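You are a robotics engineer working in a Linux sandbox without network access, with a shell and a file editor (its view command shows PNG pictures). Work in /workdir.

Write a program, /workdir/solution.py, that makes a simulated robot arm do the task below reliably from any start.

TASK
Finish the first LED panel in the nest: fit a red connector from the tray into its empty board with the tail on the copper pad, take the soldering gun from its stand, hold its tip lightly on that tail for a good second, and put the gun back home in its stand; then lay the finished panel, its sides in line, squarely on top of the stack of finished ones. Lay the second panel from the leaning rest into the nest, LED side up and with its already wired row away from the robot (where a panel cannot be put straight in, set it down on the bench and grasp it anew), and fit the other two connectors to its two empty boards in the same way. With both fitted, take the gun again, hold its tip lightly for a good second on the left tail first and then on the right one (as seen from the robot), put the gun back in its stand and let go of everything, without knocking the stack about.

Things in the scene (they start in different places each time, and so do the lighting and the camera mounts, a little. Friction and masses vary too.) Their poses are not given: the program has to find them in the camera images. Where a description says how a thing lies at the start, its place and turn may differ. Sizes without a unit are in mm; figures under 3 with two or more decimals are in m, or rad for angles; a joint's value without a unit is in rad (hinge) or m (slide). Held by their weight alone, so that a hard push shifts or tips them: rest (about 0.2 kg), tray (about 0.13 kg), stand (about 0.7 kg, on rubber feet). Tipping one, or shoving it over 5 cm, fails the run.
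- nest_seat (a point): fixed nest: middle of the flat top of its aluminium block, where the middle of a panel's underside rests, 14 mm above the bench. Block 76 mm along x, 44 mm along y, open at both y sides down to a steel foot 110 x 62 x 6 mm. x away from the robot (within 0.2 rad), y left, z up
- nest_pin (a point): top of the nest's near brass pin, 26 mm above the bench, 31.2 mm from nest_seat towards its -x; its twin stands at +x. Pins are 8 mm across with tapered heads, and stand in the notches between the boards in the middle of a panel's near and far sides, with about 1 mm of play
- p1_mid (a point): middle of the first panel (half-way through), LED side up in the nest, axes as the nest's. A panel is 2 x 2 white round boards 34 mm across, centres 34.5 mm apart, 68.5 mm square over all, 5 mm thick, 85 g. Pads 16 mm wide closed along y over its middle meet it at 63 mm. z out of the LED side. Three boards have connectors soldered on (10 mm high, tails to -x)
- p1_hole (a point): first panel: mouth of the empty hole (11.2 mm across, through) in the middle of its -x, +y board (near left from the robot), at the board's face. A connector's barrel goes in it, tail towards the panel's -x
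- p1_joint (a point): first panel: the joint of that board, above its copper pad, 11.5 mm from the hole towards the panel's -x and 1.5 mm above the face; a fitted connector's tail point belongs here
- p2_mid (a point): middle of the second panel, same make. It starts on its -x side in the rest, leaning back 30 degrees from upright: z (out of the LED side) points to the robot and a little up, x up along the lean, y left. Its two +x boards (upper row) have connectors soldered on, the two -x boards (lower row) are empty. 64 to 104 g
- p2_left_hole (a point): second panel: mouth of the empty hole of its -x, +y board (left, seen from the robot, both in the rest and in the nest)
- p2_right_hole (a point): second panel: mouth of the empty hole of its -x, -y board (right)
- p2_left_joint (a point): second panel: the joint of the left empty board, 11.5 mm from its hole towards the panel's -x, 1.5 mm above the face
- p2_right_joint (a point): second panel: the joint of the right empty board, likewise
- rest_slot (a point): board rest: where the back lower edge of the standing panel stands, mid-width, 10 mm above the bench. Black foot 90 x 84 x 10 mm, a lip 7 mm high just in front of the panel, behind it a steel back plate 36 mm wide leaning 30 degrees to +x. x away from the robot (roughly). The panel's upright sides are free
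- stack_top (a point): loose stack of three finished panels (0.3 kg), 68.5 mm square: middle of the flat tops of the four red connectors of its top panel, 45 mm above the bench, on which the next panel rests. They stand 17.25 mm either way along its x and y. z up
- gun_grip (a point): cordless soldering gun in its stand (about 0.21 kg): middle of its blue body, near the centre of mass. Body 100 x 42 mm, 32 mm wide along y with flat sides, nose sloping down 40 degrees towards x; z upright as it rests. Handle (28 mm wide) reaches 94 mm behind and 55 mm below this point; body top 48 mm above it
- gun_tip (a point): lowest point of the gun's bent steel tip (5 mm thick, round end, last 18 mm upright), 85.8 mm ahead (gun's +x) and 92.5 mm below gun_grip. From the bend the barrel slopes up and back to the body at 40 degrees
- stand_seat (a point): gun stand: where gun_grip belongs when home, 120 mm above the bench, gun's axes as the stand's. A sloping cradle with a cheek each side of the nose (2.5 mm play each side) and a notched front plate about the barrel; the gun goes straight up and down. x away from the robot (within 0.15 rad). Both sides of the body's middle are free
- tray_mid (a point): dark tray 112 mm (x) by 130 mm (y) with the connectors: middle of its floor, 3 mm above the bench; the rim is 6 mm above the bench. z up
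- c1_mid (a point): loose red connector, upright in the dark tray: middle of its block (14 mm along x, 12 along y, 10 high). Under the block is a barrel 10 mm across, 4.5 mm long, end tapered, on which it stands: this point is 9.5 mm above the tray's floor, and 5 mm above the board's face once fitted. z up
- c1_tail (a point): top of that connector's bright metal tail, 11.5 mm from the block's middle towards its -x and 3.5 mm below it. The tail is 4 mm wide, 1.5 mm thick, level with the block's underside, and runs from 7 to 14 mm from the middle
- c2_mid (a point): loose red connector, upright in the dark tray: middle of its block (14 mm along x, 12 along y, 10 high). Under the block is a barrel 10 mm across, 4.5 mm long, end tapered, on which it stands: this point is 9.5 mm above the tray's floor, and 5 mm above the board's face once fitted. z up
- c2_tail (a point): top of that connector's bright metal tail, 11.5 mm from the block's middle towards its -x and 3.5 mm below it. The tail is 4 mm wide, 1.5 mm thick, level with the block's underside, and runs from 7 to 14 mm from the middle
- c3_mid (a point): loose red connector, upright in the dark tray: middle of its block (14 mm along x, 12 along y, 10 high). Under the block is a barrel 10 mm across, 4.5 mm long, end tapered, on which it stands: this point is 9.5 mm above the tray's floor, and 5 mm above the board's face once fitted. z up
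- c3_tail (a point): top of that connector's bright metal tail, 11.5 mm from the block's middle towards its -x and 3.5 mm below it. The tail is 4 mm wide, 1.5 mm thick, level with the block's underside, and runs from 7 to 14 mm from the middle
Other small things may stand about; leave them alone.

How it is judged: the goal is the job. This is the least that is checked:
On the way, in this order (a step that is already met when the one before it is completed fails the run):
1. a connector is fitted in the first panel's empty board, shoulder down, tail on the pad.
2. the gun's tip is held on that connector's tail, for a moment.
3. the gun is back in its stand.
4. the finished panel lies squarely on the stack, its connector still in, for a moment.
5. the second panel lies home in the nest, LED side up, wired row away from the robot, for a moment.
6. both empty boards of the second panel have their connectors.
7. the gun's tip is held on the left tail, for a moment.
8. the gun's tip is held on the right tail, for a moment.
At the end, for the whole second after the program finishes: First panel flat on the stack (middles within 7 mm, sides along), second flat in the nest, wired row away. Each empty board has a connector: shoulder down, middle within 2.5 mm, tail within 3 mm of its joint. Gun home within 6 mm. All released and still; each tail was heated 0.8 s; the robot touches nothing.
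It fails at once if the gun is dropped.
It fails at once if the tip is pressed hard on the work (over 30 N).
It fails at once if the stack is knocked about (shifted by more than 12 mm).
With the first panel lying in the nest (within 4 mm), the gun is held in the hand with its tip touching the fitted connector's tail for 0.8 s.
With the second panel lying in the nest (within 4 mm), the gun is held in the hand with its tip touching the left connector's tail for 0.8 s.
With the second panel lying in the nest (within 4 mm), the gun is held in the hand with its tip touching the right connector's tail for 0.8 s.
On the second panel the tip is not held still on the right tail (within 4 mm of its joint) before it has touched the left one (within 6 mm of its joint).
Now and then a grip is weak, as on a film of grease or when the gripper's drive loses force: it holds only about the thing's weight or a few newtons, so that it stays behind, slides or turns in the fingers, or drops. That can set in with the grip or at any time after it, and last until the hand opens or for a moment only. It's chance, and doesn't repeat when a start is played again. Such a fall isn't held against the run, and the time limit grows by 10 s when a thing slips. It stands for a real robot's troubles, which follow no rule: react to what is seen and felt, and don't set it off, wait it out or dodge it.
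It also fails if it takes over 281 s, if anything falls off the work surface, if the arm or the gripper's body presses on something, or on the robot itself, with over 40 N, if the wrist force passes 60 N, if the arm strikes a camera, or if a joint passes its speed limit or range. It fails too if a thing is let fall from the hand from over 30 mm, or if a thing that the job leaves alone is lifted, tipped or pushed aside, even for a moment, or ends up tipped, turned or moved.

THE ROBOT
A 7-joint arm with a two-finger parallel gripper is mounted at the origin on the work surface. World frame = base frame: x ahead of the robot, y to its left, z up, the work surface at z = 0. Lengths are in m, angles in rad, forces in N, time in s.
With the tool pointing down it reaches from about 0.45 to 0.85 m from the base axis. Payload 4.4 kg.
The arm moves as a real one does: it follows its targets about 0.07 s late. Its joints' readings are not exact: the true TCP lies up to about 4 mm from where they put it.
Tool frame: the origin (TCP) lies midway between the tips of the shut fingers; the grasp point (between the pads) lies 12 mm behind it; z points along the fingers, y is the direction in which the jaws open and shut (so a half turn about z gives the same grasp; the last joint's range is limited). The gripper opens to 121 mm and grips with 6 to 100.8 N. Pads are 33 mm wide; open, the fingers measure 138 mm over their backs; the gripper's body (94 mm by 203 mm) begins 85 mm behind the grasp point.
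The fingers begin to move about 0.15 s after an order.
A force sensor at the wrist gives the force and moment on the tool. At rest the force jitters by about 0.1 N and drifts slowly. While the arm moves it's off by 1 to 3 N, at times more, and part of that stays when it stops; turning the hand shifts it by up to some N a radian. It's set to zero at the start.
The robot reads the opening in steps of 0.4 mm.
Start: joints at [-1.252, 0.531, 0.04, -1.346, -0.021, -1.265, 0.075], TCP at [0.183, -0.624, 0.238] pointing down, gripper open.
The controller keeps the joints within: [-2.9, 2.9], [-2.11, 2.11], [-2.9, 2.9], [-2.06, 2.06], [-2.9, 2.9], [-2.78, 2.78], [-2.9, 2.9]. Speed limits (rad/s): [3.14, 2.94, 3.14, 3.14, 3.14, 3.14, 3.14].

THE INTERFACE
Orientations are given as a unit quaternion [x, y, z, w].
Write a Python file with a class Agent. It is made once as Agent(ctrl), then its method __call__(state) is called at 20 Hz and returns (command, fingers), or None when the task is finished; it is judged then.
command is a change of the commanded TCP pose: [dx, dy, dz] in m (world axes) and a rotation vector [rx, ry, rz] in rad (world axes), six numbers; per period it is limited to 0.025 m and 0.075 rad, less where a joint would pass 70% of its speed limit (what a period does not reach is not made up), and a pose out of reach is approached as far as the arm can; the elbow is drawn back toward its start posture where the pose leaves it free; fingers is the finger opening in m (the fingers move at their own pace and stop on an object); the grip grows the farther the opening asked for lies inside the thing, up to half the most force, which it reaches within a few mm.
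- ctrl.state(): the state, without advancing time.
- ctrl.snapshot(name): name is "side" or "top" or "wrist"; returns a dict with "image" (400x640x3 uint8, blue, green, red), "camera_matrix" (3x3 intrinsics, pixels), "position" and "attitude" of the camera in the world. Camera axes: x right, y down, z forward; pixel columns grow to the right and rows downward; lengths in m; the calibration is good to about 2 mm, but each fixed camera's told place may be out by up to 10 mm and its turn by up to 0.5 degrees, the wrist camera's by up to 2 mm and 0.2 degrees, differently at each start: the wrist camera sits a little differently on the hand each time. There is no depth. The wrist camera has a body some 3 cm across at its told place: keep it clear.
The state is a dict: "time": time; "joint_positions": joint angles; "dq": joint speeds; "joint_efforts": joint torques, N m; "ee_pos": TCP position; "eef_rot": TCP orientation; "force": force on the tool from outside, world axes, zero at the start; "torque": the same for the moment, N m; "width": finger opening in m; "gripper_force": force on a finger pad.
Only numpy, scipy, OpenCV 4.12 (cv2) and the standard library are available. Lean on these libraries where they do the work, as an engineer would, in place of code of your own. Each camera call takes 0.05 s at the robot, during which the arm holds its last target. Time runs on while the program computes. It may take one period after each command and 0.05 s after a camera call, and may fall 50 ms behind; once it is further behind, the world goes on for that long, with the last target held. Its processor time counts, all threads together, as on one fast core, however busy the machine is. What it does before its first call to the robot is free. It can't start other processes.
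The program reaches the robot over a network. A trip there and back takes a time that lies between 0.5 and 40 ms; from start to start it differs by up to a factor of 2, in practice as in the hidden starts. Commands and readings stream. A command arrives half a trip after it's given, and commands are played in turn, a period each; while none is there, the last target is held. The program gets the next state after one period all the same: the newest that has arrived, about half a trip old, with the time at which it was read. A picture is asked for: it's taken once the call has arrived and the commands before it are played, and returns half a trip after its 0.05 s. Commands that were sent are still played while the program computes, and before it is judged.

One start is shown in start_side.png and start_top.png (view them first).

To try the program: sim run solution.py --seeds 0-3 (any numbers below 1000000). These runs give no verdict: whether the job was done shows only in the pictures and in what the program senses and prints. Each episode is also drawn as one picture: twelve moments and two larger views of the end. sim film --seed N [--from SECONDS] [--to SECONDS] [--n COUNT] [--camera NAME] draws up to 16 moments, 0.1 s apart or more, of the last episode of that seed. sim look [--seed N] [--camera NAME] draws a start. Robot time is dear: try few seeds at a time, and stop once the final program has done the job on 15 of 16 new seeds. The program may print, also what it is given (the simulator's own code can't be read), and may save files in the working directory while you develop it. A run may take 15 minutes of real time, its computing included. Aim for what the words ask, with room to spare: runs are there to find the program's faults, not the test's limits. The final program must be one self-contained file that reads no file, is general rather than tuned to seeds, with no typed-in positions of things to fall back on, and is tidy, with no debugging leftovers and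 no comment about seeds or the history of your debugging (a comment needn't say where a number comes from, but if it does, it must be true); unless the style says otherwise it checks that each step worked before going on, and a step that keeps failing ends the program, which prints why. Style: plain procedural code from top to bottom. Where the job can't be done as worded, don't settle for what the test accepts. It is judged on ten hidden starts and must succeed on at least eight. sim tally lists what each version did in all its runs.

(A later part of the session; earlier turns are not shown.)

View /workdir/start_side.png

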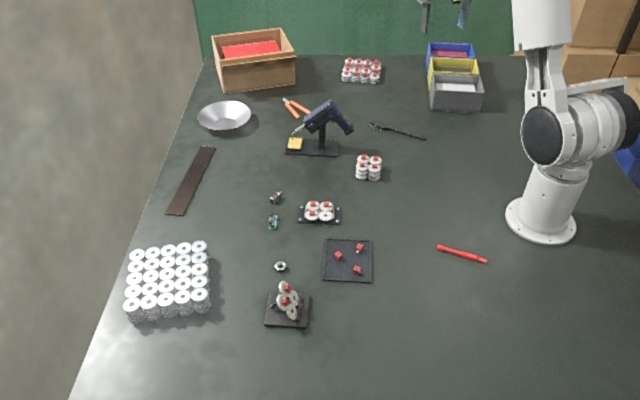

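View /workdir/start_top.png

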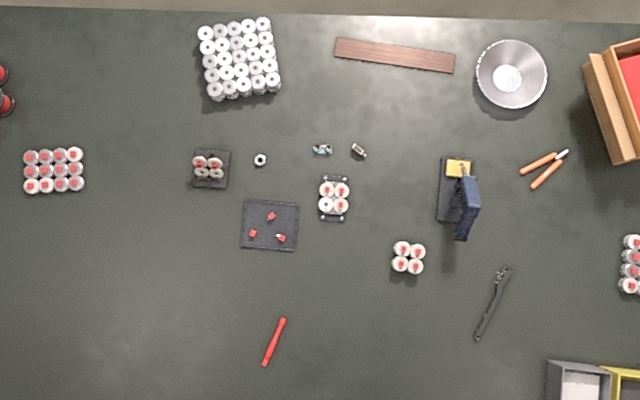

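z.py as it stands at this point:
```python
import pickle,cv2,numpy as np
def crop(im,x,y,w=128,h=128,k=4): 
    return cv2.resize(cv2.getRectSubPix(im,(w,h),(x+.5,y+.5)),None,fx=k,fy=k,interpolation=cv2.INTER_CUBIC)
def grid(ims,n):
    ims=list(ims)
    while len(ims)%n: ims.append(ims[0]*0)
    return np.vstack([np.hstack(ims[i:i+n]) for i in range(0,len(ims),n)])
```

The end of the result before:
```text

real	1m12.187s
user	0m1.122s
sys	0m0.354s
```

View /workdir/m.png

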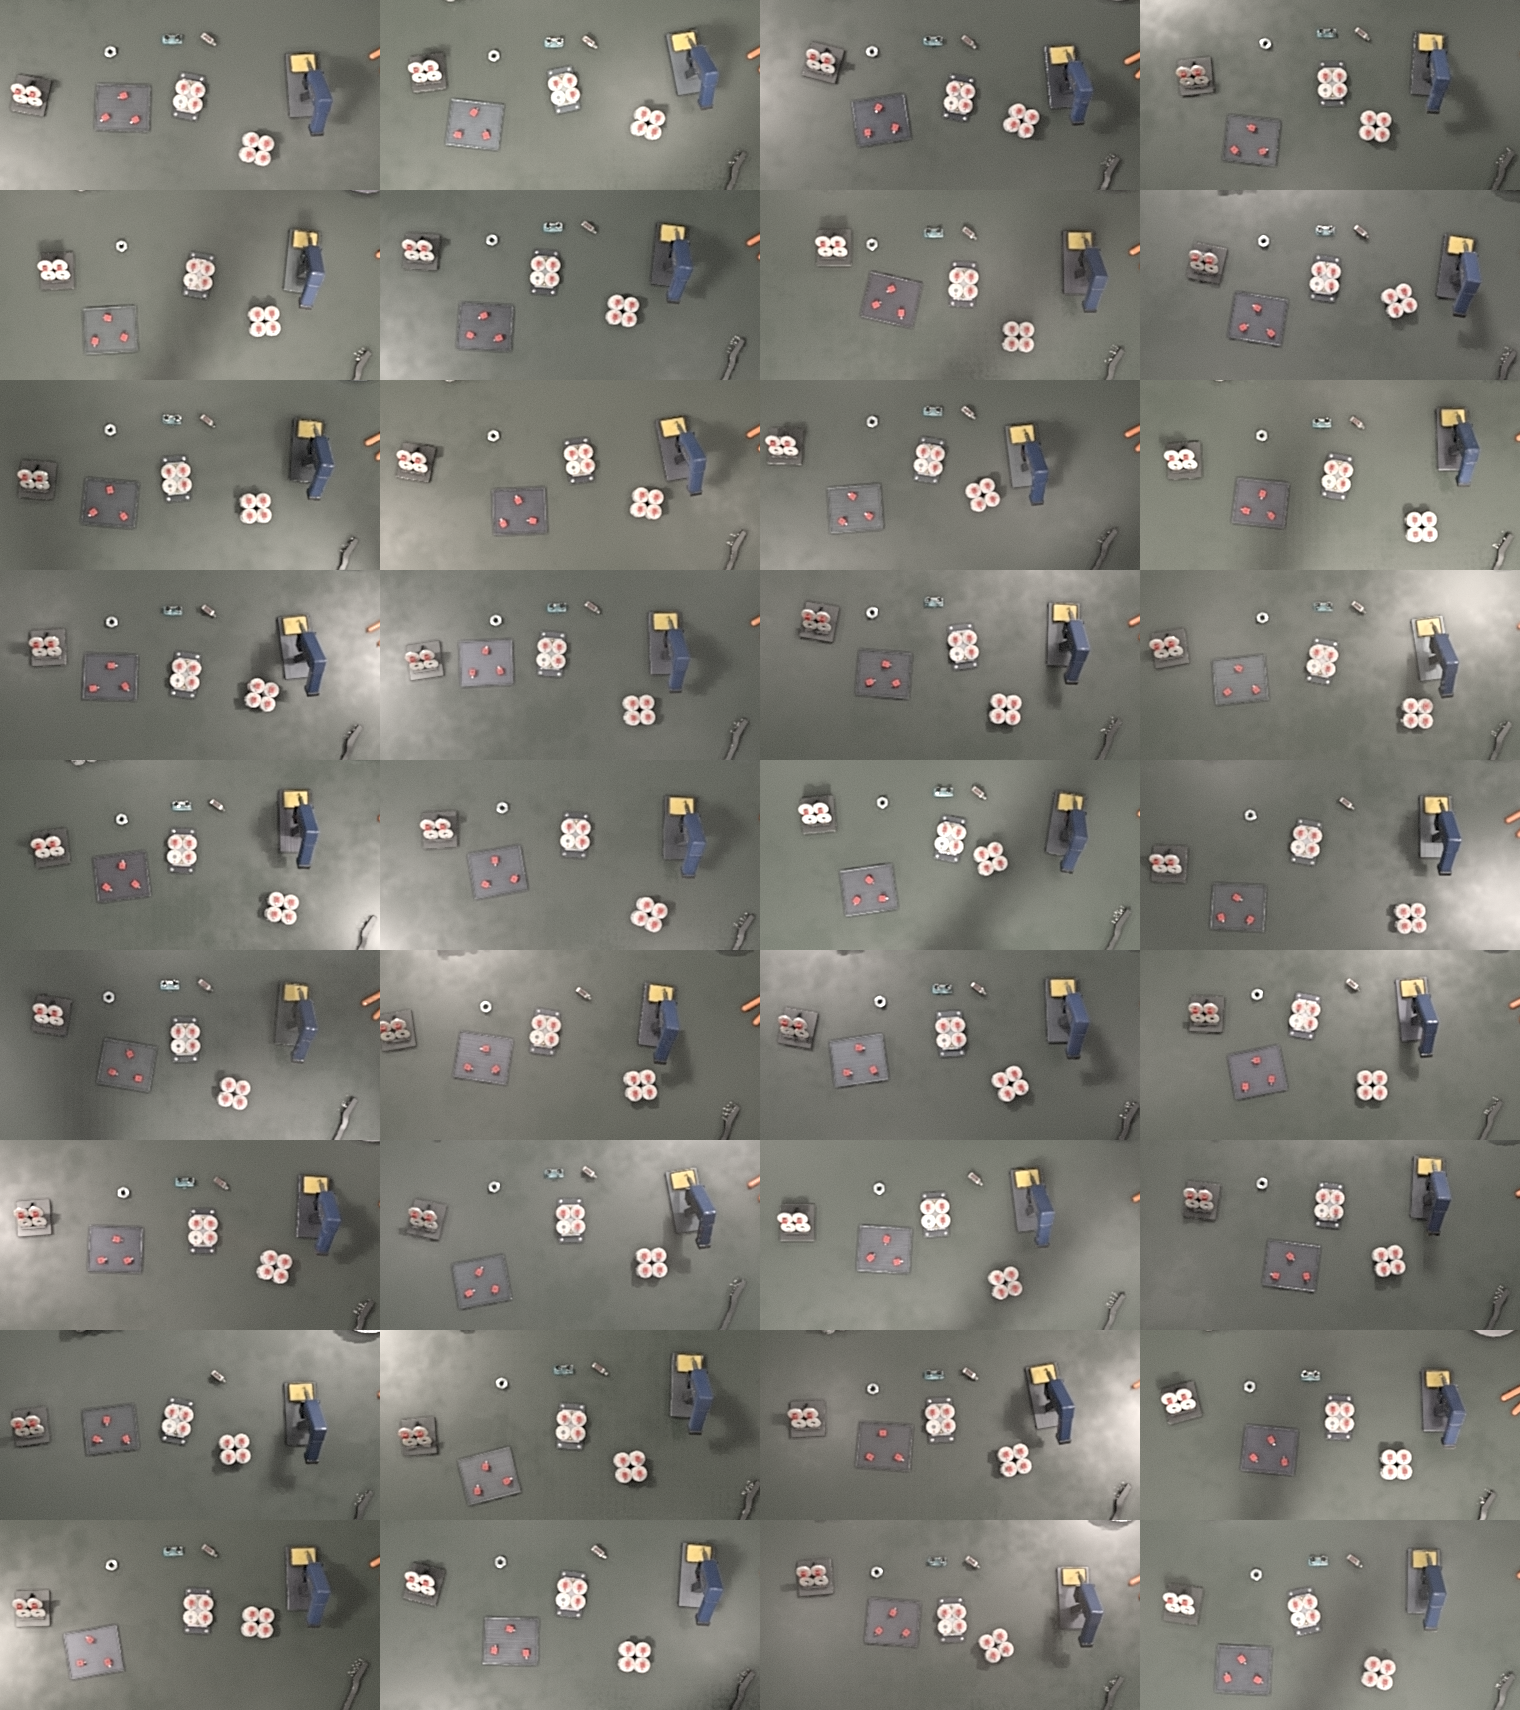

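```bash
cd /workdir; cat > c.py <<'E'
from z import *
from scipy.spatial.transform import Rotation as R
from scipy import ndimage
from scipy.cluster.hierarchy import fclusterdata
np.set_printoptions(precision=3,suppress=True,linewidth=200)
s,l=pickle.load(open('d/p1.pkl','rb'))
cam=s['top']
def onplane(px,z):
    d=R.from_quat(cam['attitude']).apply(np.c_[px,np.ones(len(px))]@np.linalg.inv(cam['camera_matrix']).T)
    return cam['position']+d*((z-cam['position'][2])/d[:,2:])
vis=[]
for i in range(36):
    im=cv2.imread(f'tops/{i}.png').astype(np.float32);b,g,r=cv2.split(im)
    red=cv2.GaussianBlur(r-g-np.abs(g-b),(0,0),1.5)
    pk=np.argwhere((red==ndimage.maximum_filter(red,9))&(red>15))
    P=onplane(pk[:,::-1],0.03); rr=np.hypot(P[:,0],P[:,1])
    lab=fclusterdata(P,0.043,'distance')
    o=[]
    for k in set(lab):
        m=lab==k
        if abs(P[m].mean(0)[1])<0.45: o.append((round(P[m].mean(0)[1],2).item(),red[tuple(pk[m].T)].astype(int).tolist()))
    blue=cv2.GaussianBlur(b-np.maximum(r,g),(0,0),1.5)
    n,L,st,c=cv2.connectedComponentsWithStats((blue>14).astype(np.uint8))
    print(i,sorted(o),[(int(a[4]),tuple(int(x) for x in cc)) for a,cc in zip(st[1:],c[1:]) if a[4]>50])
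E
python3 c.py
```

```text
0 [(-0.18, [63, 67, 67, 64]), (-0.03, [63, 61, 58]), (0.1, [84]), (0.1, [105]), (0.13, [85]), (0.13, [107, 96]), (0.17, [82]), (0.37, [59, 63])] [(849, (468, 215))]
1 [(-0.21, [52, 55, 56, 58]), (-0.02, [52, 50, 50]), (0.09, [102]), (0.11, [107]), (0.17, [79]), (0.2, [80]), (0.24, [75]), (0.32, [51, 54])] [(809, (475, 190))]
2 [(-0.2, [66, 67, 67, 65]), (-0.06, [59, 59, 62]), (0.1, [82]), (0.11, [110, 95]), (0.14, [81]), (0.14, [125]), (0.17, [84]), (0.29, [65, 65])] [(786, (469, 204))]
3 [(-0.13, [62, 65, 63, 60]), (-0.04, [57, 59, 56]), (0.08, [113]), (0.11, [120]), (0.13, [72]), (0.16, [76]), (0.2, [79]), (0.31, [57, 52])] [(656, (448, 190))]
4 [(-0.2, [55, 59, 51, 54]), (-0.05, [53, 50, 50]), (0.09, [109]), (0.11, [114]), (0.13, [85]), (0.17, [83]), (0.2, [82]), (0.3, [52, 56])] [(627, (462, 202))]
5 [(-0.15, [62, 60, 66, 60]), (0.03, [59, 58, 55]), (0.1, [98]), (0.12, [104, 110]), (0.14, [79]), (0.18, [81]), (0.21, [77]), (0.34, [62, 68])] [(755, (449, 194))]
6 [(-0.19, [43, 53, 50, 54]), (-0.06, [58, 58, 58]), (0.09, [86]), (0.1, [111]), (0.11, [86]), (0.13, [109]), (0.15, [88]), (0.26, [60, 56])] [(501, (485, 207))]
7 [(-0.19, [67, 64, 64, 66]), (-0.18, [15]), (-0.12, [17]), (-0.07, [18]), (-0.02, [62, 61, 60]), (0.08, [117]), (0.11, [123]), (0.12, [80]), (0.15, [78]), (0.18, [84]), (0.28, [56, 64])] [(709, (478, 204))]
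8 [(-0.18, [63, 58, 60, 57]), (0.0, [61, 50, 55]), (0.12, [76, 68]), (0.13, [82]), (0.15, [113]), (0.17, [79]), (0.2, [77]), (0.35, [55, 50])] [(618, (471, 201))]
9 [(-0.21, [65, 68, 63, 65]), (-0.05, [62, 62, 63]), (0.06, [86]), (0.09, [98]), (0.1, [86]), (0.12, [101, 102]), (0.13, [79]), (0.35, [63, 59])] [(733, (463, 195))]
10 [(-0.1, [59, 61, 59, 64]), (0.02, [58, 62, 54]), (0.11, [108]), (0.13, [110]), (0.17, [75]), (0.21, [75]), (0.23, [73]), (0.38, [60, 55])] [(700, (426, 206))]
11 [(-0.24, [46, 44, 41, 44]), (-0.05, [56, 53, 50]), (0.09, [103, 88, 111]), (0.11, [75]), (0.13, [81]), (0.17, [89]), (0.33, [55, 55])] [(630, (477, 189))]
12 [(-0.2, [64, 59, 56, 59]), (-0.02, [57, 62, 57]), (0.11, [122, 110]), (0.13, [78]), (0.13, [130]), (0.16, [75]), (0.21, [78]), (0.32, [60, 62])] [(638, (464, 204))]
13 [(-0.19, [58, 57, 56, 56]), (0.01, [54, 56, 54]), (0.09, [96]), (0.12, [115]), (0.14, [69]), (0.18, [67]), (0.21, [66]), (0.33, [57, 57])] [(684, (447, 203))]
14 [(-0.26, [18, 19]), (-0.19, [19, 20, 20]), (-0.16, [63, 62, 60, 65]), (-0.09, [17]), (-0.06, [59, 56, 58]), (0.1, [80]), (0.11, [118]), (0.13, [78]), (0.13, [130]), (0.17, [78]), (0.3, [62, 61])] [(444, (468, 184))]
15 [(-0.29, [16, 15]), (-0.23, [53, 58, 56, 55]), (-0.01, [54, 52, 48]), (0.08, [115]), (0.11, [123]), (0.15, [66]), (0.19, [65]), (0.22, [70]), (0.37, [63, 57])] [(311, (456, 196))]
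16 [(-0.24, [56, 56, 57, 55]), (-0.01, [61, 60, 57]), (0.07, [110]), (0.1, [83]), (0.1, [126]), (0.14, [79]), (0.17, [87]), (0.32, [65, 68])] [(672, (457, 188))]
17 [(-0.21, [68, 69, 64, 70]), (-0.05, [60, 61, 65]), (0.1, [90, 85, 99, 101]), (0.11, [80]), (0.15, [79]), (0.17, [78]), (0.3, [66, 65])] [(789, (462, 199))]
18 [(-0.12, [60, 59, 54, 55]), (-0.03, [47, 50, 48]), (0.1, [100, 96, 105]), (0.13, [85]), (0.17, [86]), (0.2, [86]), (0.3, [54, 53])] [(594, (465, 195))]
19 [(-0.21, [56, 55, 58, 58]), (0.02, [55, 53, 53]), (0.1, [113]), (0.13, [122]), (0.16, [75]), (0.2, [74]), (0.23, [78]), (0.37, [57, 55])] [(666, (459, 194))]
20 [(-0.13, [59, 56, 59, 57]), (-0.03, [15, 15, 15]), (-0.02, [55, 58, 53]), (0.1, [79]), (0.12, [70]), (0.12, [75, 74, 112]), (0.16, [66]), (0.32, [60, 57])] [(262, (458, 187)), (89, (451, 214))]
21 [(-0.19, [64, 64, 63, 62]), (0.03, [57, 57, 56]), (0.11, [109]), (0.13, [118]), (0.15, [72]), (0.18, [65]), (0.22, [70]), (0.4, [53, 52])] [(635, (437, 192))]
22 [(-0.17, [67, 69, 69, 66]), (-0.03, [63, 66, 63]), (0.08, [118]), (0.1, [121, 120]), (0.16, [76]), (0.19, [77]), (0.22, [76]), (0.35, [62, 62])] [(727, (466, 185))]
23 [(-0.22, [23, 22, 23, 23, 23, 24, 23, 21]), (-0.13, [60, 63, 55, 61]), (0.03, [56, 53, 56]), (0.1, [115]), (0.11, [77]), (0.13, [124]), (0.15, [75]), (0.17, [82]), (0.28, [64, 63])] [(528, (437, 183))]
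24 [(-0.23, [61, 63, 64, 67]), (-0.06, [62, 62, 58]), (0.09, [102, 92, 94]), (0.12, [81]), (0.12, [117]), (0.15, [78]), (0.18, [76]), (0.36, [66, 67])] [(793, (477, 195))]
25 [(-0.24, [21, 20, 21]), (-0.22, [64, 61, 58, 63]), (-0.12, [17]), (-0.03, [61, 58, 57]), (0.1, [115, 102, 122]), (0.15, [76]), (0.19, [72]), (0.21, [79]), (0.33, [59, 56])] [(376, (473, 176))]
26 [(-0.16, [60, 59, 61, 58]), (0.0, [52, 50, 50]), (0.09, [97]), (0.1, [78]), (0.12, [99, 85]), (0.13, [85]), (0.16, [84]), (0.35, [59, 55])] [(675, (432, 189))]
27 [(-0.27, [16]), (-0.23, [17]), (-0.17, [59, 60, 60, 66]), (-0.11, [20, 20, 20, 20, 20]), (-0.03, [55, 56, 52]), (0.03, [78]), (0.07, [74]), (0.09, [115]), (0.1, [74]), (0.11, [125]), (0.29, [53, 56])] [(365, (450, 163))]
28 [(-0.31, [18]), (-0.21, [15, 16, 17]), (-0.13, [59, 58, 58, 57]), (-0.0, [54, 57, 55]), (0.08, [119]), (0.11, [126]), (0.13, [70]), (0.17, [72]), (0.2, [73]), (0.36, [62, 63])] [(382, (465, 200))]
29 [(-0.17, [61, 61, 64, 59]), (-0.03, [58, 61, 57]), (0.07, [114]), (0.1, [127]), (0.13, [75]), (0.17, [73]), (0.19, [75]), (0.35, [58, 58])] [(669, (469, 181))]
30 [(-0.18, [63, 64, 60, 62]), (-0.01, [59, 62, 58]), (0.09, [117]), (0.1, [76]), (0.11, [127]), (0.13, [75]), (0.17, [74]), (0.32, [56, 57])] [(644, (453, 192))]
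31 [(-0.18, [55, 51, 51, 54]), (-0.05, [62, 62, 57]), (0.08, [73]), (0.11, [75]), (0.11, [107]), (0.14, [114]), (0.16, [85]), (0.34, [61, 63])] [(645, (463, 200))]
32 [(-0.19, [61, 63, 60, 63]), (-0.05, [60, 59, 60]), (0.1, [87, 82]), (0.12, [116]), (0.17, [71]), (0.21, [67]), (0.23, [65]), (0.36, [59, 62])] [(722, (467, 187))]
33 [(-0.18, [66, 66, 66, 64]), (-0.04, [65, 64, 60]), (0.08, [82]), (0.09, [99]), (0.11, [104]), (0.12, [80]), (0.15, [80]), (0.34, [59, 64])] [(815, (479, 186))]
34 [(-0.3, [21]), (-0.14, [60, 60, 61, 61]), (-0.04, [56, 58, 60]), (0.08, [73]), (0.1, [113]), (0.11, [71]), (0.12, [122]), (0.14, [72]), (0.31, [58, 58])] [(277, (481, 193))]
35 [(-0.14, [61, 63, 56, 55]), (0.03, [58, 56, 55]), (0.08, [108]), (0.11, [112]), (0.15, [84]), (0.18, [81]), (0.22, [84]), (0.34, [59, 60])] [(618, (444, 193))]
```

```bash
cd /workdir; python3 -c "import scipy,numpy;print(scipy.__version__,numpy.__version__)"; cat > a_geom.py <<'E'
"""Fit and solder connectors on two LED panels.

The fixed top camera says roughly where things are. Every fine pose comes from fitting a
thing's outline to a wrist picture taken close to where the hand then works, so that the
arm's own errors cancel. Heights are finished by touch. The steps are generators which
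yield one command per period; do_job() at the bottom gives their order.

Poses are 4 x 4 matrices in metres.
"""
from itertools import product
from types import SimpleNamespace

import cv2
import numpy as np
from numpy.linalg import inv, norm
from scipy import ndimage
from scipy.cluster.hierarchy import fclusterdata
from scipy.optimize import least_squares
from scipy.spatial.transform import Rotation

cv2.setNumThreads(1)

MM = 0.001
PERIOD = 0.05
TRIES = 4
OPEN = 121 * MM

robot = SimpleNamespace()


class Failed(Exception):
    """A step cannot be made to work."""


# ---------------------------------------------------------------- geometry

def shift(x=0.0, y=0.0, z=0.0):
    pose = np.eye(4)
    pose[:3, 3] = x, y, z
    return pose


def turn(x=0.0, y=0.0, z=0.0):
    pose = np.eye(4)
    pose[:3, :3] = cv2.Rodrigues(np.array([x, y, z], float))[0]
    return pose


def place(pose):
    return pose[:3, 3]


def rotvec(pose):
    return Rotation.from_matrix(pose[:3, :3]).as_rotvec()


def heading(pose):
    return np.arctan2(pose[1, 0], pose[0, 0])


def slant(pose):
    return np.arccos(np.clip(pose[2, 2], -1, 1))


def wrap(angle, full=2 * np.pi):
    return (angle + full / 2) % full - full / 2


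def apply(pose, points):
    return np.asarray(points) @ pose[:3, :3].T + place(pose)


DOWN = turn(x=np.pi)


# ---------------------------------------------------------------- shapes
# A model is a list of convex parts, each (points, the colour channel it stands out in).

def box(x, y, z, radius=0.0):
    corners = np.array(list(product((-1, 1), repeat=3))) * (np.array([x, y, z]) / 2 - radius)
    if not radius:
        return corners * MM
    rays = np.array([ray for ray in product(range(-2, 3), repeat=3) if any(ray)])
    ball = radius * rays / norm(rays, axis=1, keepdims=True)
    return (corners[:, None] + ball).reshape(-1, 3) * MM


def disc(diameter, z=0.0):
    angle = np.linspace(0, 2 * np.pi, 48, endpoint=False)
    return np.c_[diameter / 2 * np.cos(angle), diameter / 2 * np.sin(angle), np.full(48, z)] * MM


NEAR_LEFT, NEAR_RIGHT, FAR_LEFT, FAR_RIGHT = range(4)
BOARDS = [shift(x * MM, y * MM, 2.5 * MM) for x in (-17.25, 17.25) for y in (17.25, -17.25)]
FITTED = shift(z=5 * MM)
BLOCK = box(14, 12, 10)
CONNECTOR = [(BLOCK, "red")]


def panel_model(wired, empty=()):
    return ([(apply(board, disc(34)), "white") for board in BOARDS]
            + [(apply(BOARDS[i] @ FITTED, BLOCK), "red") for i in wired]
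            + [(apply(BOARDS[i], disc(11.2)), "dark") for i in empty])


# ---------------------------------------------------------------- seeing

CHANNELS = {
    "white": lambda b, g, r: (b + g) / 2,
    "dark": lambda b, g, r: -(g + r) / 2,
    "red": lambda b, g, r: r - g - np.abs(g - b),
    "blue": lambda b, g, r: 3 * (b - (g + r) / 2),
    "yellow": lambda b, g, r: (g + r) / 2 - b,
}


def make_view(shot):
    camera = shift(*shot["position"]) @ turn(*Rotation.from_quat(shot["attitude"]).as_rotvec())
    image = shot["image"].astype(np.float32)
    return SimpleNamespace(image=image, matrix=np.array(shot["camera_matrix"]), camera=camera,
                           clear=np.ones(image.shape[:2], np.uint8))


def project(view, points):
    rays = apply(inv(view.camera), points) @ view.matrix.T
    return rays[..., :2] / rays[..., 2:]


def on_plane(view, pixels, height):
    rays = np.c_[pixels, np.ones(len(pixels))] @ inv(view.matrix).T @ view.camera[:3, :3].T
    return place(view.camera) + rays * (height - view.camera[2, 3]) / rays[:, 2:]


def sample(image, pixels):
    return cv2.remap(image, pixels.astype(np.float32), None, cv2.INTER_LINEAR)


def channel(image, name):
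    return CHANNELS[name](*np.moveaxis(image, -1, 0))


def outline(view, pose, points):
    """Points of a convex part along its outline in the picture, and the outward normals there."""
    pixels = project(view, apply(pose, points))
    hull = cv2.convexHull(pixels.astype(np.float32), returnPoints=False).ravel()
    hull = np.r_[hull, hull[0]]
    sides = np.diff(pixels[hull], axis=0)
    lengths = norm(sides, axis=1)
    run = np.r_[0, np.cumsum(lengths)]
    stations = np.arange(0.7, run[-1], 1.5)
    side = np.searchsorted(run, stations) - 1
    spots = np.column_stack([np.interp(stations, run, axis) for axis in points[hull].T])
    return spots, sides[side, ::-1] * (1, -1) / lengths[side, None]


def find_edges(view, pose, model, reach):
    """Search across the model's outline, `reach` pixels each way, for the picture's edges.

    Returns model points, normals, the edges' offsets along them, and the edges' strengths."""
    steps = np.arange(-reach - 1, reach + 1.1, 0.5)
    found = []
    for points, name in model:
        spots, normals = outline(view, pose, points)
        lines = project(view, apply(pose, spots))[:, None] + steps[:, None] * normals[:, None]
        profile = channel(sample(view.image, lines), name)
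        slope = -2 * ndimage.gaussian_filter1d(profile, 1.4, order=1, mode="nearest")
        best = slope[:, 2:-2].argmax(1) + 2
        before, peak, after = (slope[np.arange(len(best)), best + k] for k in (-1, 0, 1))
        fraction = np.clip((after - before) / np.maximum(4 * peak - 2 * (before + after), 1e-3), -1, 1)
        seen = sample(view.clear, lines[:, 2:-2]).all(1)
        found.append([a[seen] for a in (spots, normals, steps[best] + fraction / 2, peak)])
    return [np.concatenate(column) for column in zip(*found)]


def fit(view, model, guess, spread, reaches=(6, 4, 2, 2)):
    """Refine a pose on the picture's edges; returns it with the share of the outline that agrees.

    `spread` is how far the guess may be out along (mm) and about (rad) its own axes."""
    spread = np.array(spread) * (MM, MM, MM, 1, 1, 1)

    def posed(u):
        return guess @ shift(*(u * spread)[:3]) @ turn(*(u * spread)[3:])

    u = np.zeros(6)
    for reach in reaches:
        spots, normals, offsets, strength = find_edges(view, posed(u), model, reach)
        if len(spots) < 6:
            return guess, 0.0
        across = np.array([(project(view, apply(posed(u + du), spots)) * normals).sum(1)
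                           for du in np.vstack([np.zeros(6), 0.01 * np.eye(6)])])
        jacobian = (across[1:] - across[0]).T / 0.01
        step = np.zeros(6)
        for _ in range(6):
            misfit = offsets - jacobian @ step
            weighted = jacobian.T * np.clip(strength / 30, 0, 1) ** 2 / (1 + (4 * misfit / reach) ** 2)
            step = np.linalg.solve(weighted @ jacobian + np.eye(6), weighted @ offsets - u)
        u += step
    return posed(u), np.mean((np.abs(offsets - jacobian @ step) < 1) & (strength > 8))
E
cat > dv.py <<'E'
from z import *
np.set_printoptions(precision=2,suppress=True,linewidth=200)
def overlay(S,v,model,pose,w=128,k=4):
    c=np.round(S.project(v,S.apply(pose,np.vstack([p for p,_ in model]))).mean(0)).astype(int)
    im=crop(v.image.astype(np.uint8),int(c[0]),int(c[1]),w,w,k)
    sp,n,o,s=S.find_edges(v,pose,model,2)
    for p,oo,ss in zip(S.project(v,S.apply(pose,sp)),o,s):
        q=(p-(c+.5-(w-1)/2)+.5)*k-.5
        cv2.circle(im,tuple(int(x) for x in np.round(q)),1,(0,255,0) if abs(oo)<1 and ss>8 else (255,0,255),-1)
    return im
def fmt(S,T): return f"{S.place(T)*1000} {np.degrees(S.rotvec(T))}"
E
cat > t1.py <<'E'
from dv import *
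import a_geom as S,time
from a_geom import *
s,l=pickle.load(open('d/p1.pkl','rb'))
def V(k):
    v=make_view(s[k]); v.clear[246:]=0; return v
ims=[]
m=panel_model([1,2,3],[0])
for k,px,yaw in [('stack',(163,93),-.15),('gun3',(208,166),-.15),('nest',(371,222),-.15),('tray',(583,126),-.15)]:
    v=V(k); g=shift(*on_plane(v,[px],0.019)[0])@turn(z=yaw)@shift(z=-.0025)
    t=time.time();T,q=fit(v,m,g,(10,10,5,0,0,.2));print(k,fmt(S,T),q,time.time()-t); ims.append(overlay(S,v,m,T))
m=[(apply(turn(y=np.radians(40)),box(100,32,42,4)),'blue'),(apply(turn(y=np.radians(40))@shift(.104),box(21,5,5,2.5)),'dark')]
for k in ['gun','gun2','gun3']:
    v=V(k); g=shift(*on_plane(V('gun2'),[(351,171)],0.12)[0])@turn(z=0.03)
    t=time.time();T,q=fit(v,m,g,(10,10,5,0,0,.2));print(k,fmt(S,T),q,time.time()-t); ims.append(overlay(S,v,m,T,170,3)); ims[-1]=cv2.resize(ims[-1],(512,512))
med=np.median([s[k]['image'] for k in ['stack','nest','tray']],0).astype(np.uint8)
ims+=[crop(med,235,225,64,64,8),crop(med,450,225,64,64,8)]
v=V('tray')
for px in [(364,129),(306,200),(401,206)]:
    r=[fit(v,CONNECTOR,shift(*on_plane(v,[px],0.0125)[0])@turn(z=a),(5,5,0,0,0,.5),(3,2,2)) for a in np.arange(-1.5,1.6,.5)]
    print([(round(heading(T),2).item(),round(q,2).item()) for T,q in r])
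    T,q=max(r,key=lambda a:a[1]); ims.append(overlay(S,v,CONNECTOR,T,64,8))
cv2.imwrite('m.png',grid(ims,3))
E
python3 t1.py
```

View /workdir/m.png

```text
1.16.1 2.3.5
stack [542.3  -24.01  16.46] [  0.     0.   -10.24] 0.842756183745583 0.010277509689331055
gun3 [542.64 -24.63  17.7 ] [  0.     0.   -10.03] 0.7285318559556787 0.008450031280517578
nest [544.55 -25.26  16.44] [  0.     0.   -10.27] 0.8333333333333334 0.009024858474731445
tray [545.88 -25.42  15.51] [  0.     0.   -10.34] 0.8355048859934854 0.009729385375976562
gun [ 557.02 -303.39  118.84] [0.   0.   4.64] 0.4166666666666667 0.005086421966552734
gun2 [ 550.91 -304.38  113.06] [0.   0.   4.27] 0.4618834080717489 0.005095243453979492
gun3 [ 544.16 -307.44  110.48] [0.   0.   2.87] 0.6764705882352942 0.005148887634277344
[(-1.22, 1.0), (-1.22, 1.0), (-1.16, 0.9), (0.16, 0.49), (0.37, 0.49), (0.6, 0.43), (1.91, 1.0)]
[(-0.96, 0.78), (-0.92, 0.86), (-0.88, 0.82), (0.46, 0.53), (0.64, 0.53), (0.74, 0.63), (2.1, 0.82)]
[(-1.03, 0.69), (-1.02, 0.73), (-1.01, 0.73), (0.32, 0.53), (0.47, 0.45), (0.78, 0.33), (2.1, 0.69)]
```

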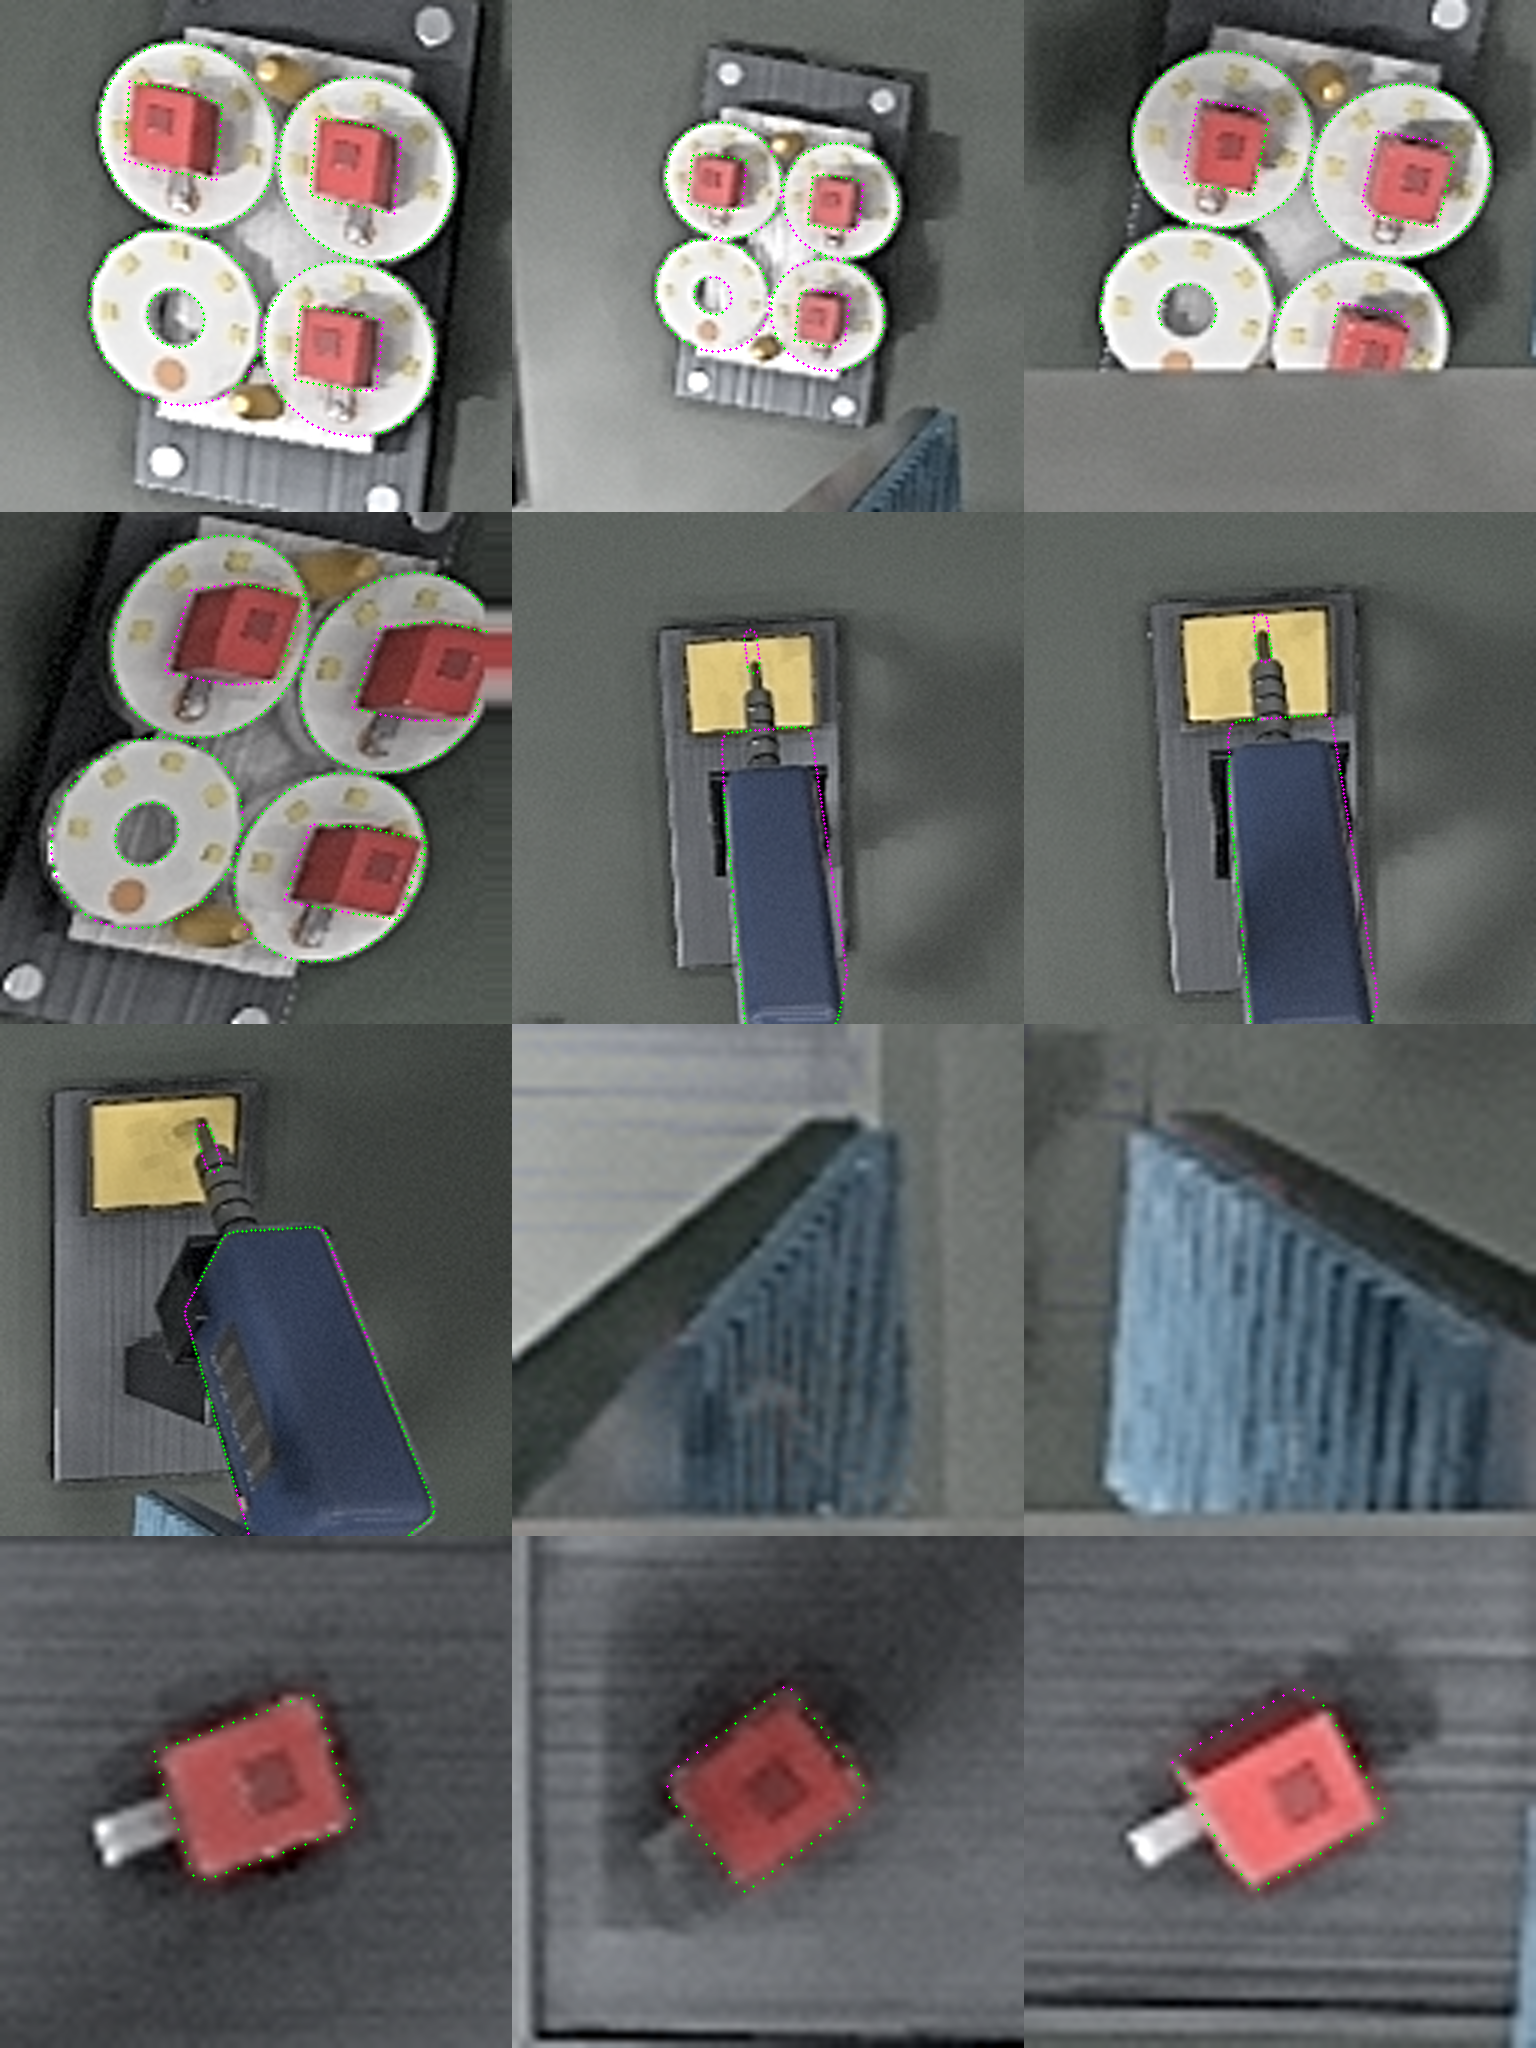

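```bash
cd /workdir; cat > p2_tail.py <<'E'

import pickle
np.set_printoptions(precision=2,suppress=True,linewidth=200)
def hand():
    return shift(*robot.state["ee_pos"]) @ turn(*Rotation.from_quat(robot.state["eef_rot"]).as_rotvec())
def step(goal):
    c=np.r_[place(goal)-place(robot.target),rotvec(goal@inv(robot.target))]
    robot.target=goal
    yield c,robot.fingers
def move(goal,speed=0.35):
    s=robot.target; d=place(goal)-place(s); a=rotvec(goal@inv(s))
    T=max(1.875*norm(d)/speed,1.875*norm(a)/1.2,np.sqrt(5.8*norm(d)/0.8),np.sqrt(5.8*norm(a)/2.5),0.2)
    for u in np.linspace(0,1,int(T/PERIOD)+2)[1:]:
        k=u**3*(10-15*u+6*u*u)
        yield from step(shift(*(place(s)+k*d))@turn(*(k*a))@shift(*-place(s))@s)
def settle(n=16):
    e=[]
    for i in range(n):
        yield from step(robot.target); e.append(norm(place(hand())-place(robot.target))*1000)
    print(np.array(e),robot.state['joint_positions'])
SH={}
def snap(tag,n='wrist'):
    a=robot.ctrl.snapshot(n); a['st']=robot.ctrl.state(); SH[tag]=a; return make_view(a)
def job():
    v=snap('top','top')
    red=cv2.GaussianBlur(channel(v.image,'red'),(0,0),1.5)
    P=on_plane(v,np.argwhere((red==cv2.dilate(red,np.ones((9,9))))&(red>32))[:,::-1],0.03)
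    P=P[norm(P[:,:2],axis=1)>0.4]
    lab=fclusterdata(P,0.043,'distance'); G={}
    for k in set(lab):
        if abs(P[lab==k].mean(0)[1])<.5: G.setdefault((lab==k).sum(),[]).append(P[lab==k].mean(0))
    b,g,r=cv2.split(cv2.GaussianBlur(v.image,(0,0),2))
    n,L,st,c=cv2.connectedComponentsWithStats((b-g>9).astype(np.uint8))
    gun=on_plane(v,[c[1+st[1:,4].argmax()]],0.125)[0]
    print(G,gun)
    def at(p,dx,z,dy=0,tilt=0): return shift(p[0]+dx,p[1]+dy,z)@turn(y=-tilt)@DOWN
    tray=np.mean(G[1],0)
    for tag,T in [('gun',at(gun,-.02,.2,-.016)),('gun2',at(gun,-.02,.2,.07)),('gun3',at(gun,0.015,.2)),('gun4',at(gun,0.015,.115)),(None,at(gun,0.015,.2)),
        ('stack',at(G[4][0],-.04,.2)),('nest',at(G[3][0],-.06,.1)),('nest2',at(G[3][0],-.05,.04)),('tray',at(tray,-.06,.05)),(None,at(tray,-.03,.11)),('rest',at(G[2][0],-.05,.1,0,.35))]:
        yield from move(T)
        if tag:
            yield from settle(); snap(tag)
    yield from move(at(tray,0,.11)); robot.fingers=0
    yield from move(at(tray,0,.012)); yield from settle()
    f0=robot.state['force']
    for i in range(60):
        yield from step(shift(z=-.0003)@robot.target)
        if robot.state['force'][2]-f0[2]>0.8 or i%4==0: print(round(robot.target[2,3]*1000,2),place(hand())*1000,robot.state['force']-f0)
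        if robot.state['force'][2]-f0[2]>3: break
    for i in range(20):
        yield from step(robot.target)
        if i<4 or i%4==0: print(round(robot.target[2,3]*1000,2),place(hand())*1000,robot.state['force']-f0)
    snap('touch')
    yield from move(at(tray,0,.03))
    pickle.dump(SH,open(f'd/p2_{int(gun[0]*1e5)}.pkl','wb'))
class Agent:
    def __init__(s,ctrl):
        robot.ctrl=ctrl; robot.state=ctrl.state(); robot.target=hand(); robot.fingers=OPEN; s.g=job()
    def __call__(s,st):
        robot.state=st; return next(s.g,None)
E
cat a_geom.py p2_tail.py > p2.py; time sim run p2.py --seeds 13-15; ls d
```

```text
seed 13: ran (27.33 s)
  peaks (forces smoothed over 0.04 s; joint_speed as a share of its limit): {'wrist_N': 10.1, 'joint_speed': 0.34}
  printed:
    {np.int64(4): [array([ 0.44, -0.18,  0.03])], np.int64(3): [array([0.59, 0.03, 0.03])], np.int64(2): [array([0.57, 0.36, 0.03])], np.int64(1): [array([0.59, 0.19, 0.03]), array([0.54, 0.23, 0.03]), array([0.54, 0.16, 0.03])]} [ 0.55 -0.25  0.12]
    [0.96 0.98 1.01 1.03 0.91 0.76 0.71 0.64 0.53 0.54 0.52 0.48 0.42 0.44 0.45 0.44] [-0.52  0.44  0.18 -1.6  -0.09 -1.11 -0.32]
    [1.08 0.62 0.94 1.31 1.41 1.33 1.19 1.06 0.91 0.77 0.73 0.66 0.55 0.53 0.45 0.47] [-0.32  0.4   0.1  -1.67 -0.04 -1.08 -0.21]
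    [1.35 1.43 1.2  0.93 0.77 0.6  0.69 0.7  0.83 0.94 0.98 1.   0.88 0.8  0.65 0.66] [-0.39  0.5   0.06 -1.5  -0.03 -1.14 -0.32]
    [0.76 0.57 0.43 0.45 0.53 0.54 0.51 0.58 0.68 0.75 0.78 0.91 0.94 1.   0.84 0.73] [-0.37  0.59  0.03 -1.59 -0.02 -0.96 -0.33]
    [0.69 0.53 0.37 0.43 0.52 0.53 0.53 0.49 0.45 0.34 0.39 0.37 0.4  0.41 0.43 0.45] [-0.26  0.21 -0.08 -1.94  0.02 -0.98 -0.35]
    [0.31 0.58 1.01 1.31 1.37 1.35 1.28 1.12 0.96 0.85 0.79 0.65 0.55 0.53 0.48 0.55] [ 0.13  0.47 -0.01 -1.86  0.01 -0.81  0.11]
    [1.4  1.23 1.01 0.94 1.01 0.91 0.83 0.82 0.85 0.98 1.02 0.95 0.88 0.78 0.63 0.58] [ 0.14  0.58 -0.03 -1.87  0.03 -0.69  0.09]
    [0.56 0.5  0.61 0.71 0.71 0.81 0.79 0.8  0.94 1.03 1.05 1.16 1.16 1.12 0.97 0.9 ] [ 0.49  0.56 -0.06 -1.88  0.05 -0.7   0.4 ]
    [2.41 1.77 1.11 0.75 0.76 0.96 1.04 1.08 1.18 1.15 1.29 1.32 1.34 1.44 1.36 1.22] [ 1.02  0.58 -0.3  -1.85 -0.17 -0.48  0.92]
    [1.29 0.88 0.7  0.72 0.76 0.77 0.76 0.7  0.64 0.64 0.67 0.73 0.79 0.86 0.84 0.85] [ 0.42  0.68 -0.03 -1.75  0.03 -0.71  0.37]
    11.7 [553.72 192.65  12.51] [-0.05  0.19  0.21]
    10.5 [553.96 192.57  11.23] [-0.13  0.04  0.35]
    9.3 [554.15 192.75  10.04] [0.08 0.26 0.19]
    8.1 [554.2  193.09   8.94] [ 0.27  0.1  -0.45]
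    6.9 [553.8  193.06   7.55] [-0.39 -0.02  0.17]
    5.7 [553.68 193.01   6.32] [-0.34 -0.23 -0.  ]
    4.5 [553.71 192.91   5.11] [-0.76 -0.41  0.07]
    3.3 [553.62 192.93   3.92] [-0.69 -0.08 -0.22]
    2.1 [553.63 192.94   2.73] [-0.32  0.21 -0.27]
    1.2 [553.67 192.95   1.99] [-2.4   0.34 11.75]
    1.2 [553.64 192.93   2.01] [-2.08  0.29 10.24]
    1.2 [553.64 192.93   2.  ] [-2.18  0.14  9.85]
    1.2 [553.65 192.9    1.98] [-2.01  0.09  9.28]
    1.2 [553.66 192.93   2.01] [-2.12  0.14  8.92]
    1.2 [553.67 193.02   2.01] [-2.06  0.18  8.63]
    1.2 [553.66 192.96   2.01] [-1.92  0.05  7.47]
    1.2 [553.65 193.02   2.02] [-1.61  0.2   7.71]
    1.2 [553.64 192.98   2.03] [-1.57  0.32  7.64]
seed 14: ran (27.49 s)
  peaks (forces smoothed over 0.04 s; joint_speed as a share of its limit): {'wrist_N': 24.18, 'joint_speed': 0.27}
  printed:
    {np.int64(2): [array([0.63, 0.31, 0.03])], np.int64(1): [array([0.53, 0.14, 0.03]), array([0.48, 0.11, 0.03]), array([0.48, 0.17, 0.03])], np.int64(4): [array([ 0.43, -0.16,  0.03])], np.int64(3): [array([ 0.58, -0.06,  0.03])]} [ 0.57 -0.3   0.12]
    [1.01 1.08 1.14 1.05 0.96 0.89 0.76 0.62 0.58 0.57 0.47 0.47 0.43 0.45 0.41 0.38] [-0.59  0.5   0.2  -1.49 -0.11 -1.16 -0.37]
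    [1.23 0.64 0.81 1.21 1.36 1.28 1.2  1.04 0.83 0.75 0.73 0.65 0.59 0.59 0.54 0.57] [-0.4   0.45  0.11 -1.58 -0.05 -1.11 -0.28]
    [1.23 0.9  0.43 0.16 0.23 0.42 0.56 0.7  0.85 0.93 1.09 1.1  0.99 0.84 0.7  0.61] [-0.47  0.56  0.09 -1.39 -0.05 -1.19 -0.38]
    [0.7  0.57 0.44 0.37 0.44 0.42 0.46 0.53 0.64 0.7  0.77 0.86 0.94 1.   0.93 0.93] [-0.44  0.64  0.05 -1.49 -0.04 -1.01 -0.39]
    [0.68 0.53 0.44 0.51 0.66 0.7  0.61 0.54 0.5  0.45 0.47 0.45 0.46 0.45 0.41 0.47] [-0.22  0.18 -0.08 -1.99  0.02 -0.97 -0.31]
    [0.66 0.15 0.59 0.9  1.08 1.2  1.19 1.28 1.29 1.19 1.06 0.92 0.78 0.69 0.62 0.66] [-0.01  0.47 -0.03 -1.86  0.02 -0.81 -0.05]
    [1.19 0.85 0.5  0.54 0.63 0.66 0.66 0.7  0.78 0.87 0.99 0.94 0.89 0.83 0.76 0.65] [-0.    0.58 -0.04 -1.88  0.03 -0.69 -0.06]
    [0.86 0.64 0.46 0.52 0.62 0.72 0.81 0.81 0.83 0.89 0.86 0.86 0.85 0.86 0.84 0.88] [ 0.52  0.49 -0.17 -2.04  0.14 -0.62  0.26]
    [0.68 0.43 0.95 1.53 1.76 1.71 1.53 1.24 1.09 0.88 0.72 0.71 0.62 0.59 0.53 0.56] [ 0.87  0.61 -0.31 -1.78 -0.07 -0.49  0.7 ]
    [0.91 0.84 0.77 0.7  0.52 0.43 0.34 0.29 0.23 0.24 0.22 0.22 0.23 0.27 0.29 0.32] [ 0.42  0.61 -0.1  -1.93  0.1  -0.6   0.25]
    11.7 [496.87 138.64  12.27] [-0.1   0.01  0.11]
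    10.5 [497.36 138.62  11.83] [-0.29  0.3   0.07]
    9.3 [497.08 138.22  10.19] [-0.13 -0.26  0.18]
    8.1 [497.13 137.98   8.9 ] [0.2  0.12 0.29]
    6.9 [497.03 138.18   7.6 ] [ 0.24 -0.19 -0.04]
    5.7 [496.9  138.36   6.34] [-0.08 -0.21  0.22]
    4.5 [496.95 138.43   5.17] [ 0.01  0.32 -0.38]
    3.3 [496.93 138.44   3.93] [-0.34 -0.03  0.01]
    2.1 [496.91 138.46   2.76] [-0.08  0.32  0.1 ]
    1.5 [496.9  138.46   2.17] [-0.93  0.04  6.17]
    1.5 [496.91 138.41   2.13] [-2.08  0.62 13.33]
    1.5 [496.92 138.47   2.14] [-1.98  0.66 13.74]
    1.5 [496.9  138.43   2.16] [-1.92  0.72 13.78]
    1.5 [496.92 138.43   2.15] [-2.02  0.66 13.7 ]
    1.5 [496.91 138.44   2.16] [-2.01  0.65 13.69]
    1.5 [496.93 138.43   2.16] [-2.05  0.7  13.63]
    1.5 [496.92 138.42   2.16] [-2.05  0.56 13.62]
    1.5 [496.91 138.43   2.14] [-2.02  0.66 13.56]
seed 15: ran (27.63 s)
  peaks (forces smoothed over 0.04 s; joint_speed as a share of its limit): {'wrist_N': 11.97, 'joint_speed': 0.26}
  printed:
    {np.int64(4): [array([ 0.43, -0.21,  0.03])], np.int64(2): [array([0.58, 0.41, 0.03])], np.int64(3): [array([0.56, 0.01, 0.03])], np.int64(1): [array([0.53, 0.22, 0.03]), array([0.47, 0.25, 0.03]), array([0.48, 0.18, 0.03])]} [ 0.55 -0.26  0.12]
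    [0.89 0.98 0.97 1.   0.88 0.81 0.69 0.58 0.57 0.5  0.48 0.46 0.47 0.44 0.47 0.44] [-0.55  0.44  0.18 -1.6  -0.09 -1.11 -0.34]
    [1.17 0.59 0.84 1.21 1.31 1.2  1.15 0.92 0.88 0.73 0.64 0.58 0.57 0.5  0.46 0.49] [-0.34  0.39  0.09 -1.68 -0.04 -1.07 -0.24]
    [1.26 1.33 1.11 0.9  0.69 0.61 0.65 0.7  0.82 0.96 1.   0.95 0.88 0.73 0.63 0.55] [-0.41  0.5   0.06 -1.51 -0.03 -1.14 -0.34]
    [0.69 0.53 0.39 0.36 0.39 0.45 0.5  0.53 0.62 0.76 0.81 0.92 0.97 0.96 0.85 0.74] [-0.39  0.58  0.03 -1.6  -0.02 -0.96 -0.36]
    [0.79 0.53 0.24 0.21 0.26 0.3  0.31 0.4  0.3  0.23 0.28 0.31 0.35 0.32 0.45 0.38] [-0.34  0.22 -0.09 -1.93  0.02 -0.99 -0.44]
    [0.26 0.62 1.03 1.28 1.33 1.29 1.15 1.03 0.84 0.76 0.68 0.66 0.57 0.53 0.59 0.52] [ 0.12  0.43 -0.03 -1.94  0.02 -0.77  0.09]
    [1.26 0.98 0.85 0.77 0.82 0.78 0.77 0.8  0.91 0.98 0.93 0.91 0.82 0.67 0.62 0.59] [ 0.14  0.54 -0.05 -1.95  0.04 -0.65  0.06]
    [0.48 0.48 0.59 0.7  0.77 0.73 0.72 0.72 0.73 0.72 0.76 0.84 0.82 0.88 0.89 0.9 ] [ 0.61  0.51 -0.1  -1.99  0.08 -0.65  0.47]
    [1.07 0.71 0.56 0.84 1.28 1.56 1.77 1.61 1.42 1.14 1.01 0.86 0.78 0.8  0.69 0.57] [ 1.04  0.64 -0.28 -1.74 -0.17 -0.55  0.97]
    [1.15 0.8  0.75 0.88 0.96 0.81 0.73 0.66 0.66 0.72 0.78 0.89 0.92 0.96 0.97 0.98] [ 0.52  0.63 -0.06 -1.88  0.06 -0.63  0.43]
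    11.7 [492.92 215.58  12.37] [-0.11  0.41  0.15]
    10.5 [493.   215.97  11.17] [-0.13  0.21 -0.45]
    9.3 [493.16 216.3   10.04] [-0.42  0.17 -0.43]
    8.1 [493.36 216.56   8.93] [-0.16  0.09 -0.07]
    6.9 [492.99 216.28   7.59] [-0.04 -0.1  -0.45]
    5.7 [492.87 216.21   6.34] [ 0.14 -0.07 -0.29]
    4.5 [492.81 216.2    5.12] [-0.03  0.2  -0.56]
    3.3 [492.8  216.16   3.94] [-0.18  0.52 -0.37]
    2.1 [492.81 216.18   2.75] [ 0.04 -0.08 -0.45]
    1.5 [492.83 216.2    2.14] [-0.4   0.35  2.75]
    1.2 [492.81 216.14   2.1 ] [-1.98  0.79 12.12]
    1.2 [492.81 216.15   2.09] [-2.19  0.49 11.73]
    1.2 [492.8  216.14   2.09] [-2.18  0.46 10.83]
    1.2 [492.81 216.16   2.1 ] [-1.97  0.33 10.22]
    1.2 [492.77 216.21   2.08] [-1.9   0.36  9.46]
    1.2 [492.81 216.15   2.1 ] [-1.81  0.4   8.95]
    1.2 [492.8  216.17   2.09] [-1.59  0.53  9.62]
    1.2 [492.79 216.21   2.09] [-1.4   0.69  9.88]
    1.2 [492.82 216.15   2.1 ] [-1.14  0.76 10.  ]
seed 13 drawn, picture: /workdir/pics/film_5_13.png
seed 14 drawn, picture: /workdir/pics/film_5_14.png
seed 15 drawn, picture: /workdir/pics/film_5_15.png
3 run
p0.pkl
p1.pkl
p2_54627.pkl
p2_55430.pkl
p2_57016.pkl
w0.png
w12.png
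w32.png
w63.png

real	0m32.872s
user	0m0.019s
sys	0m0.009s
```

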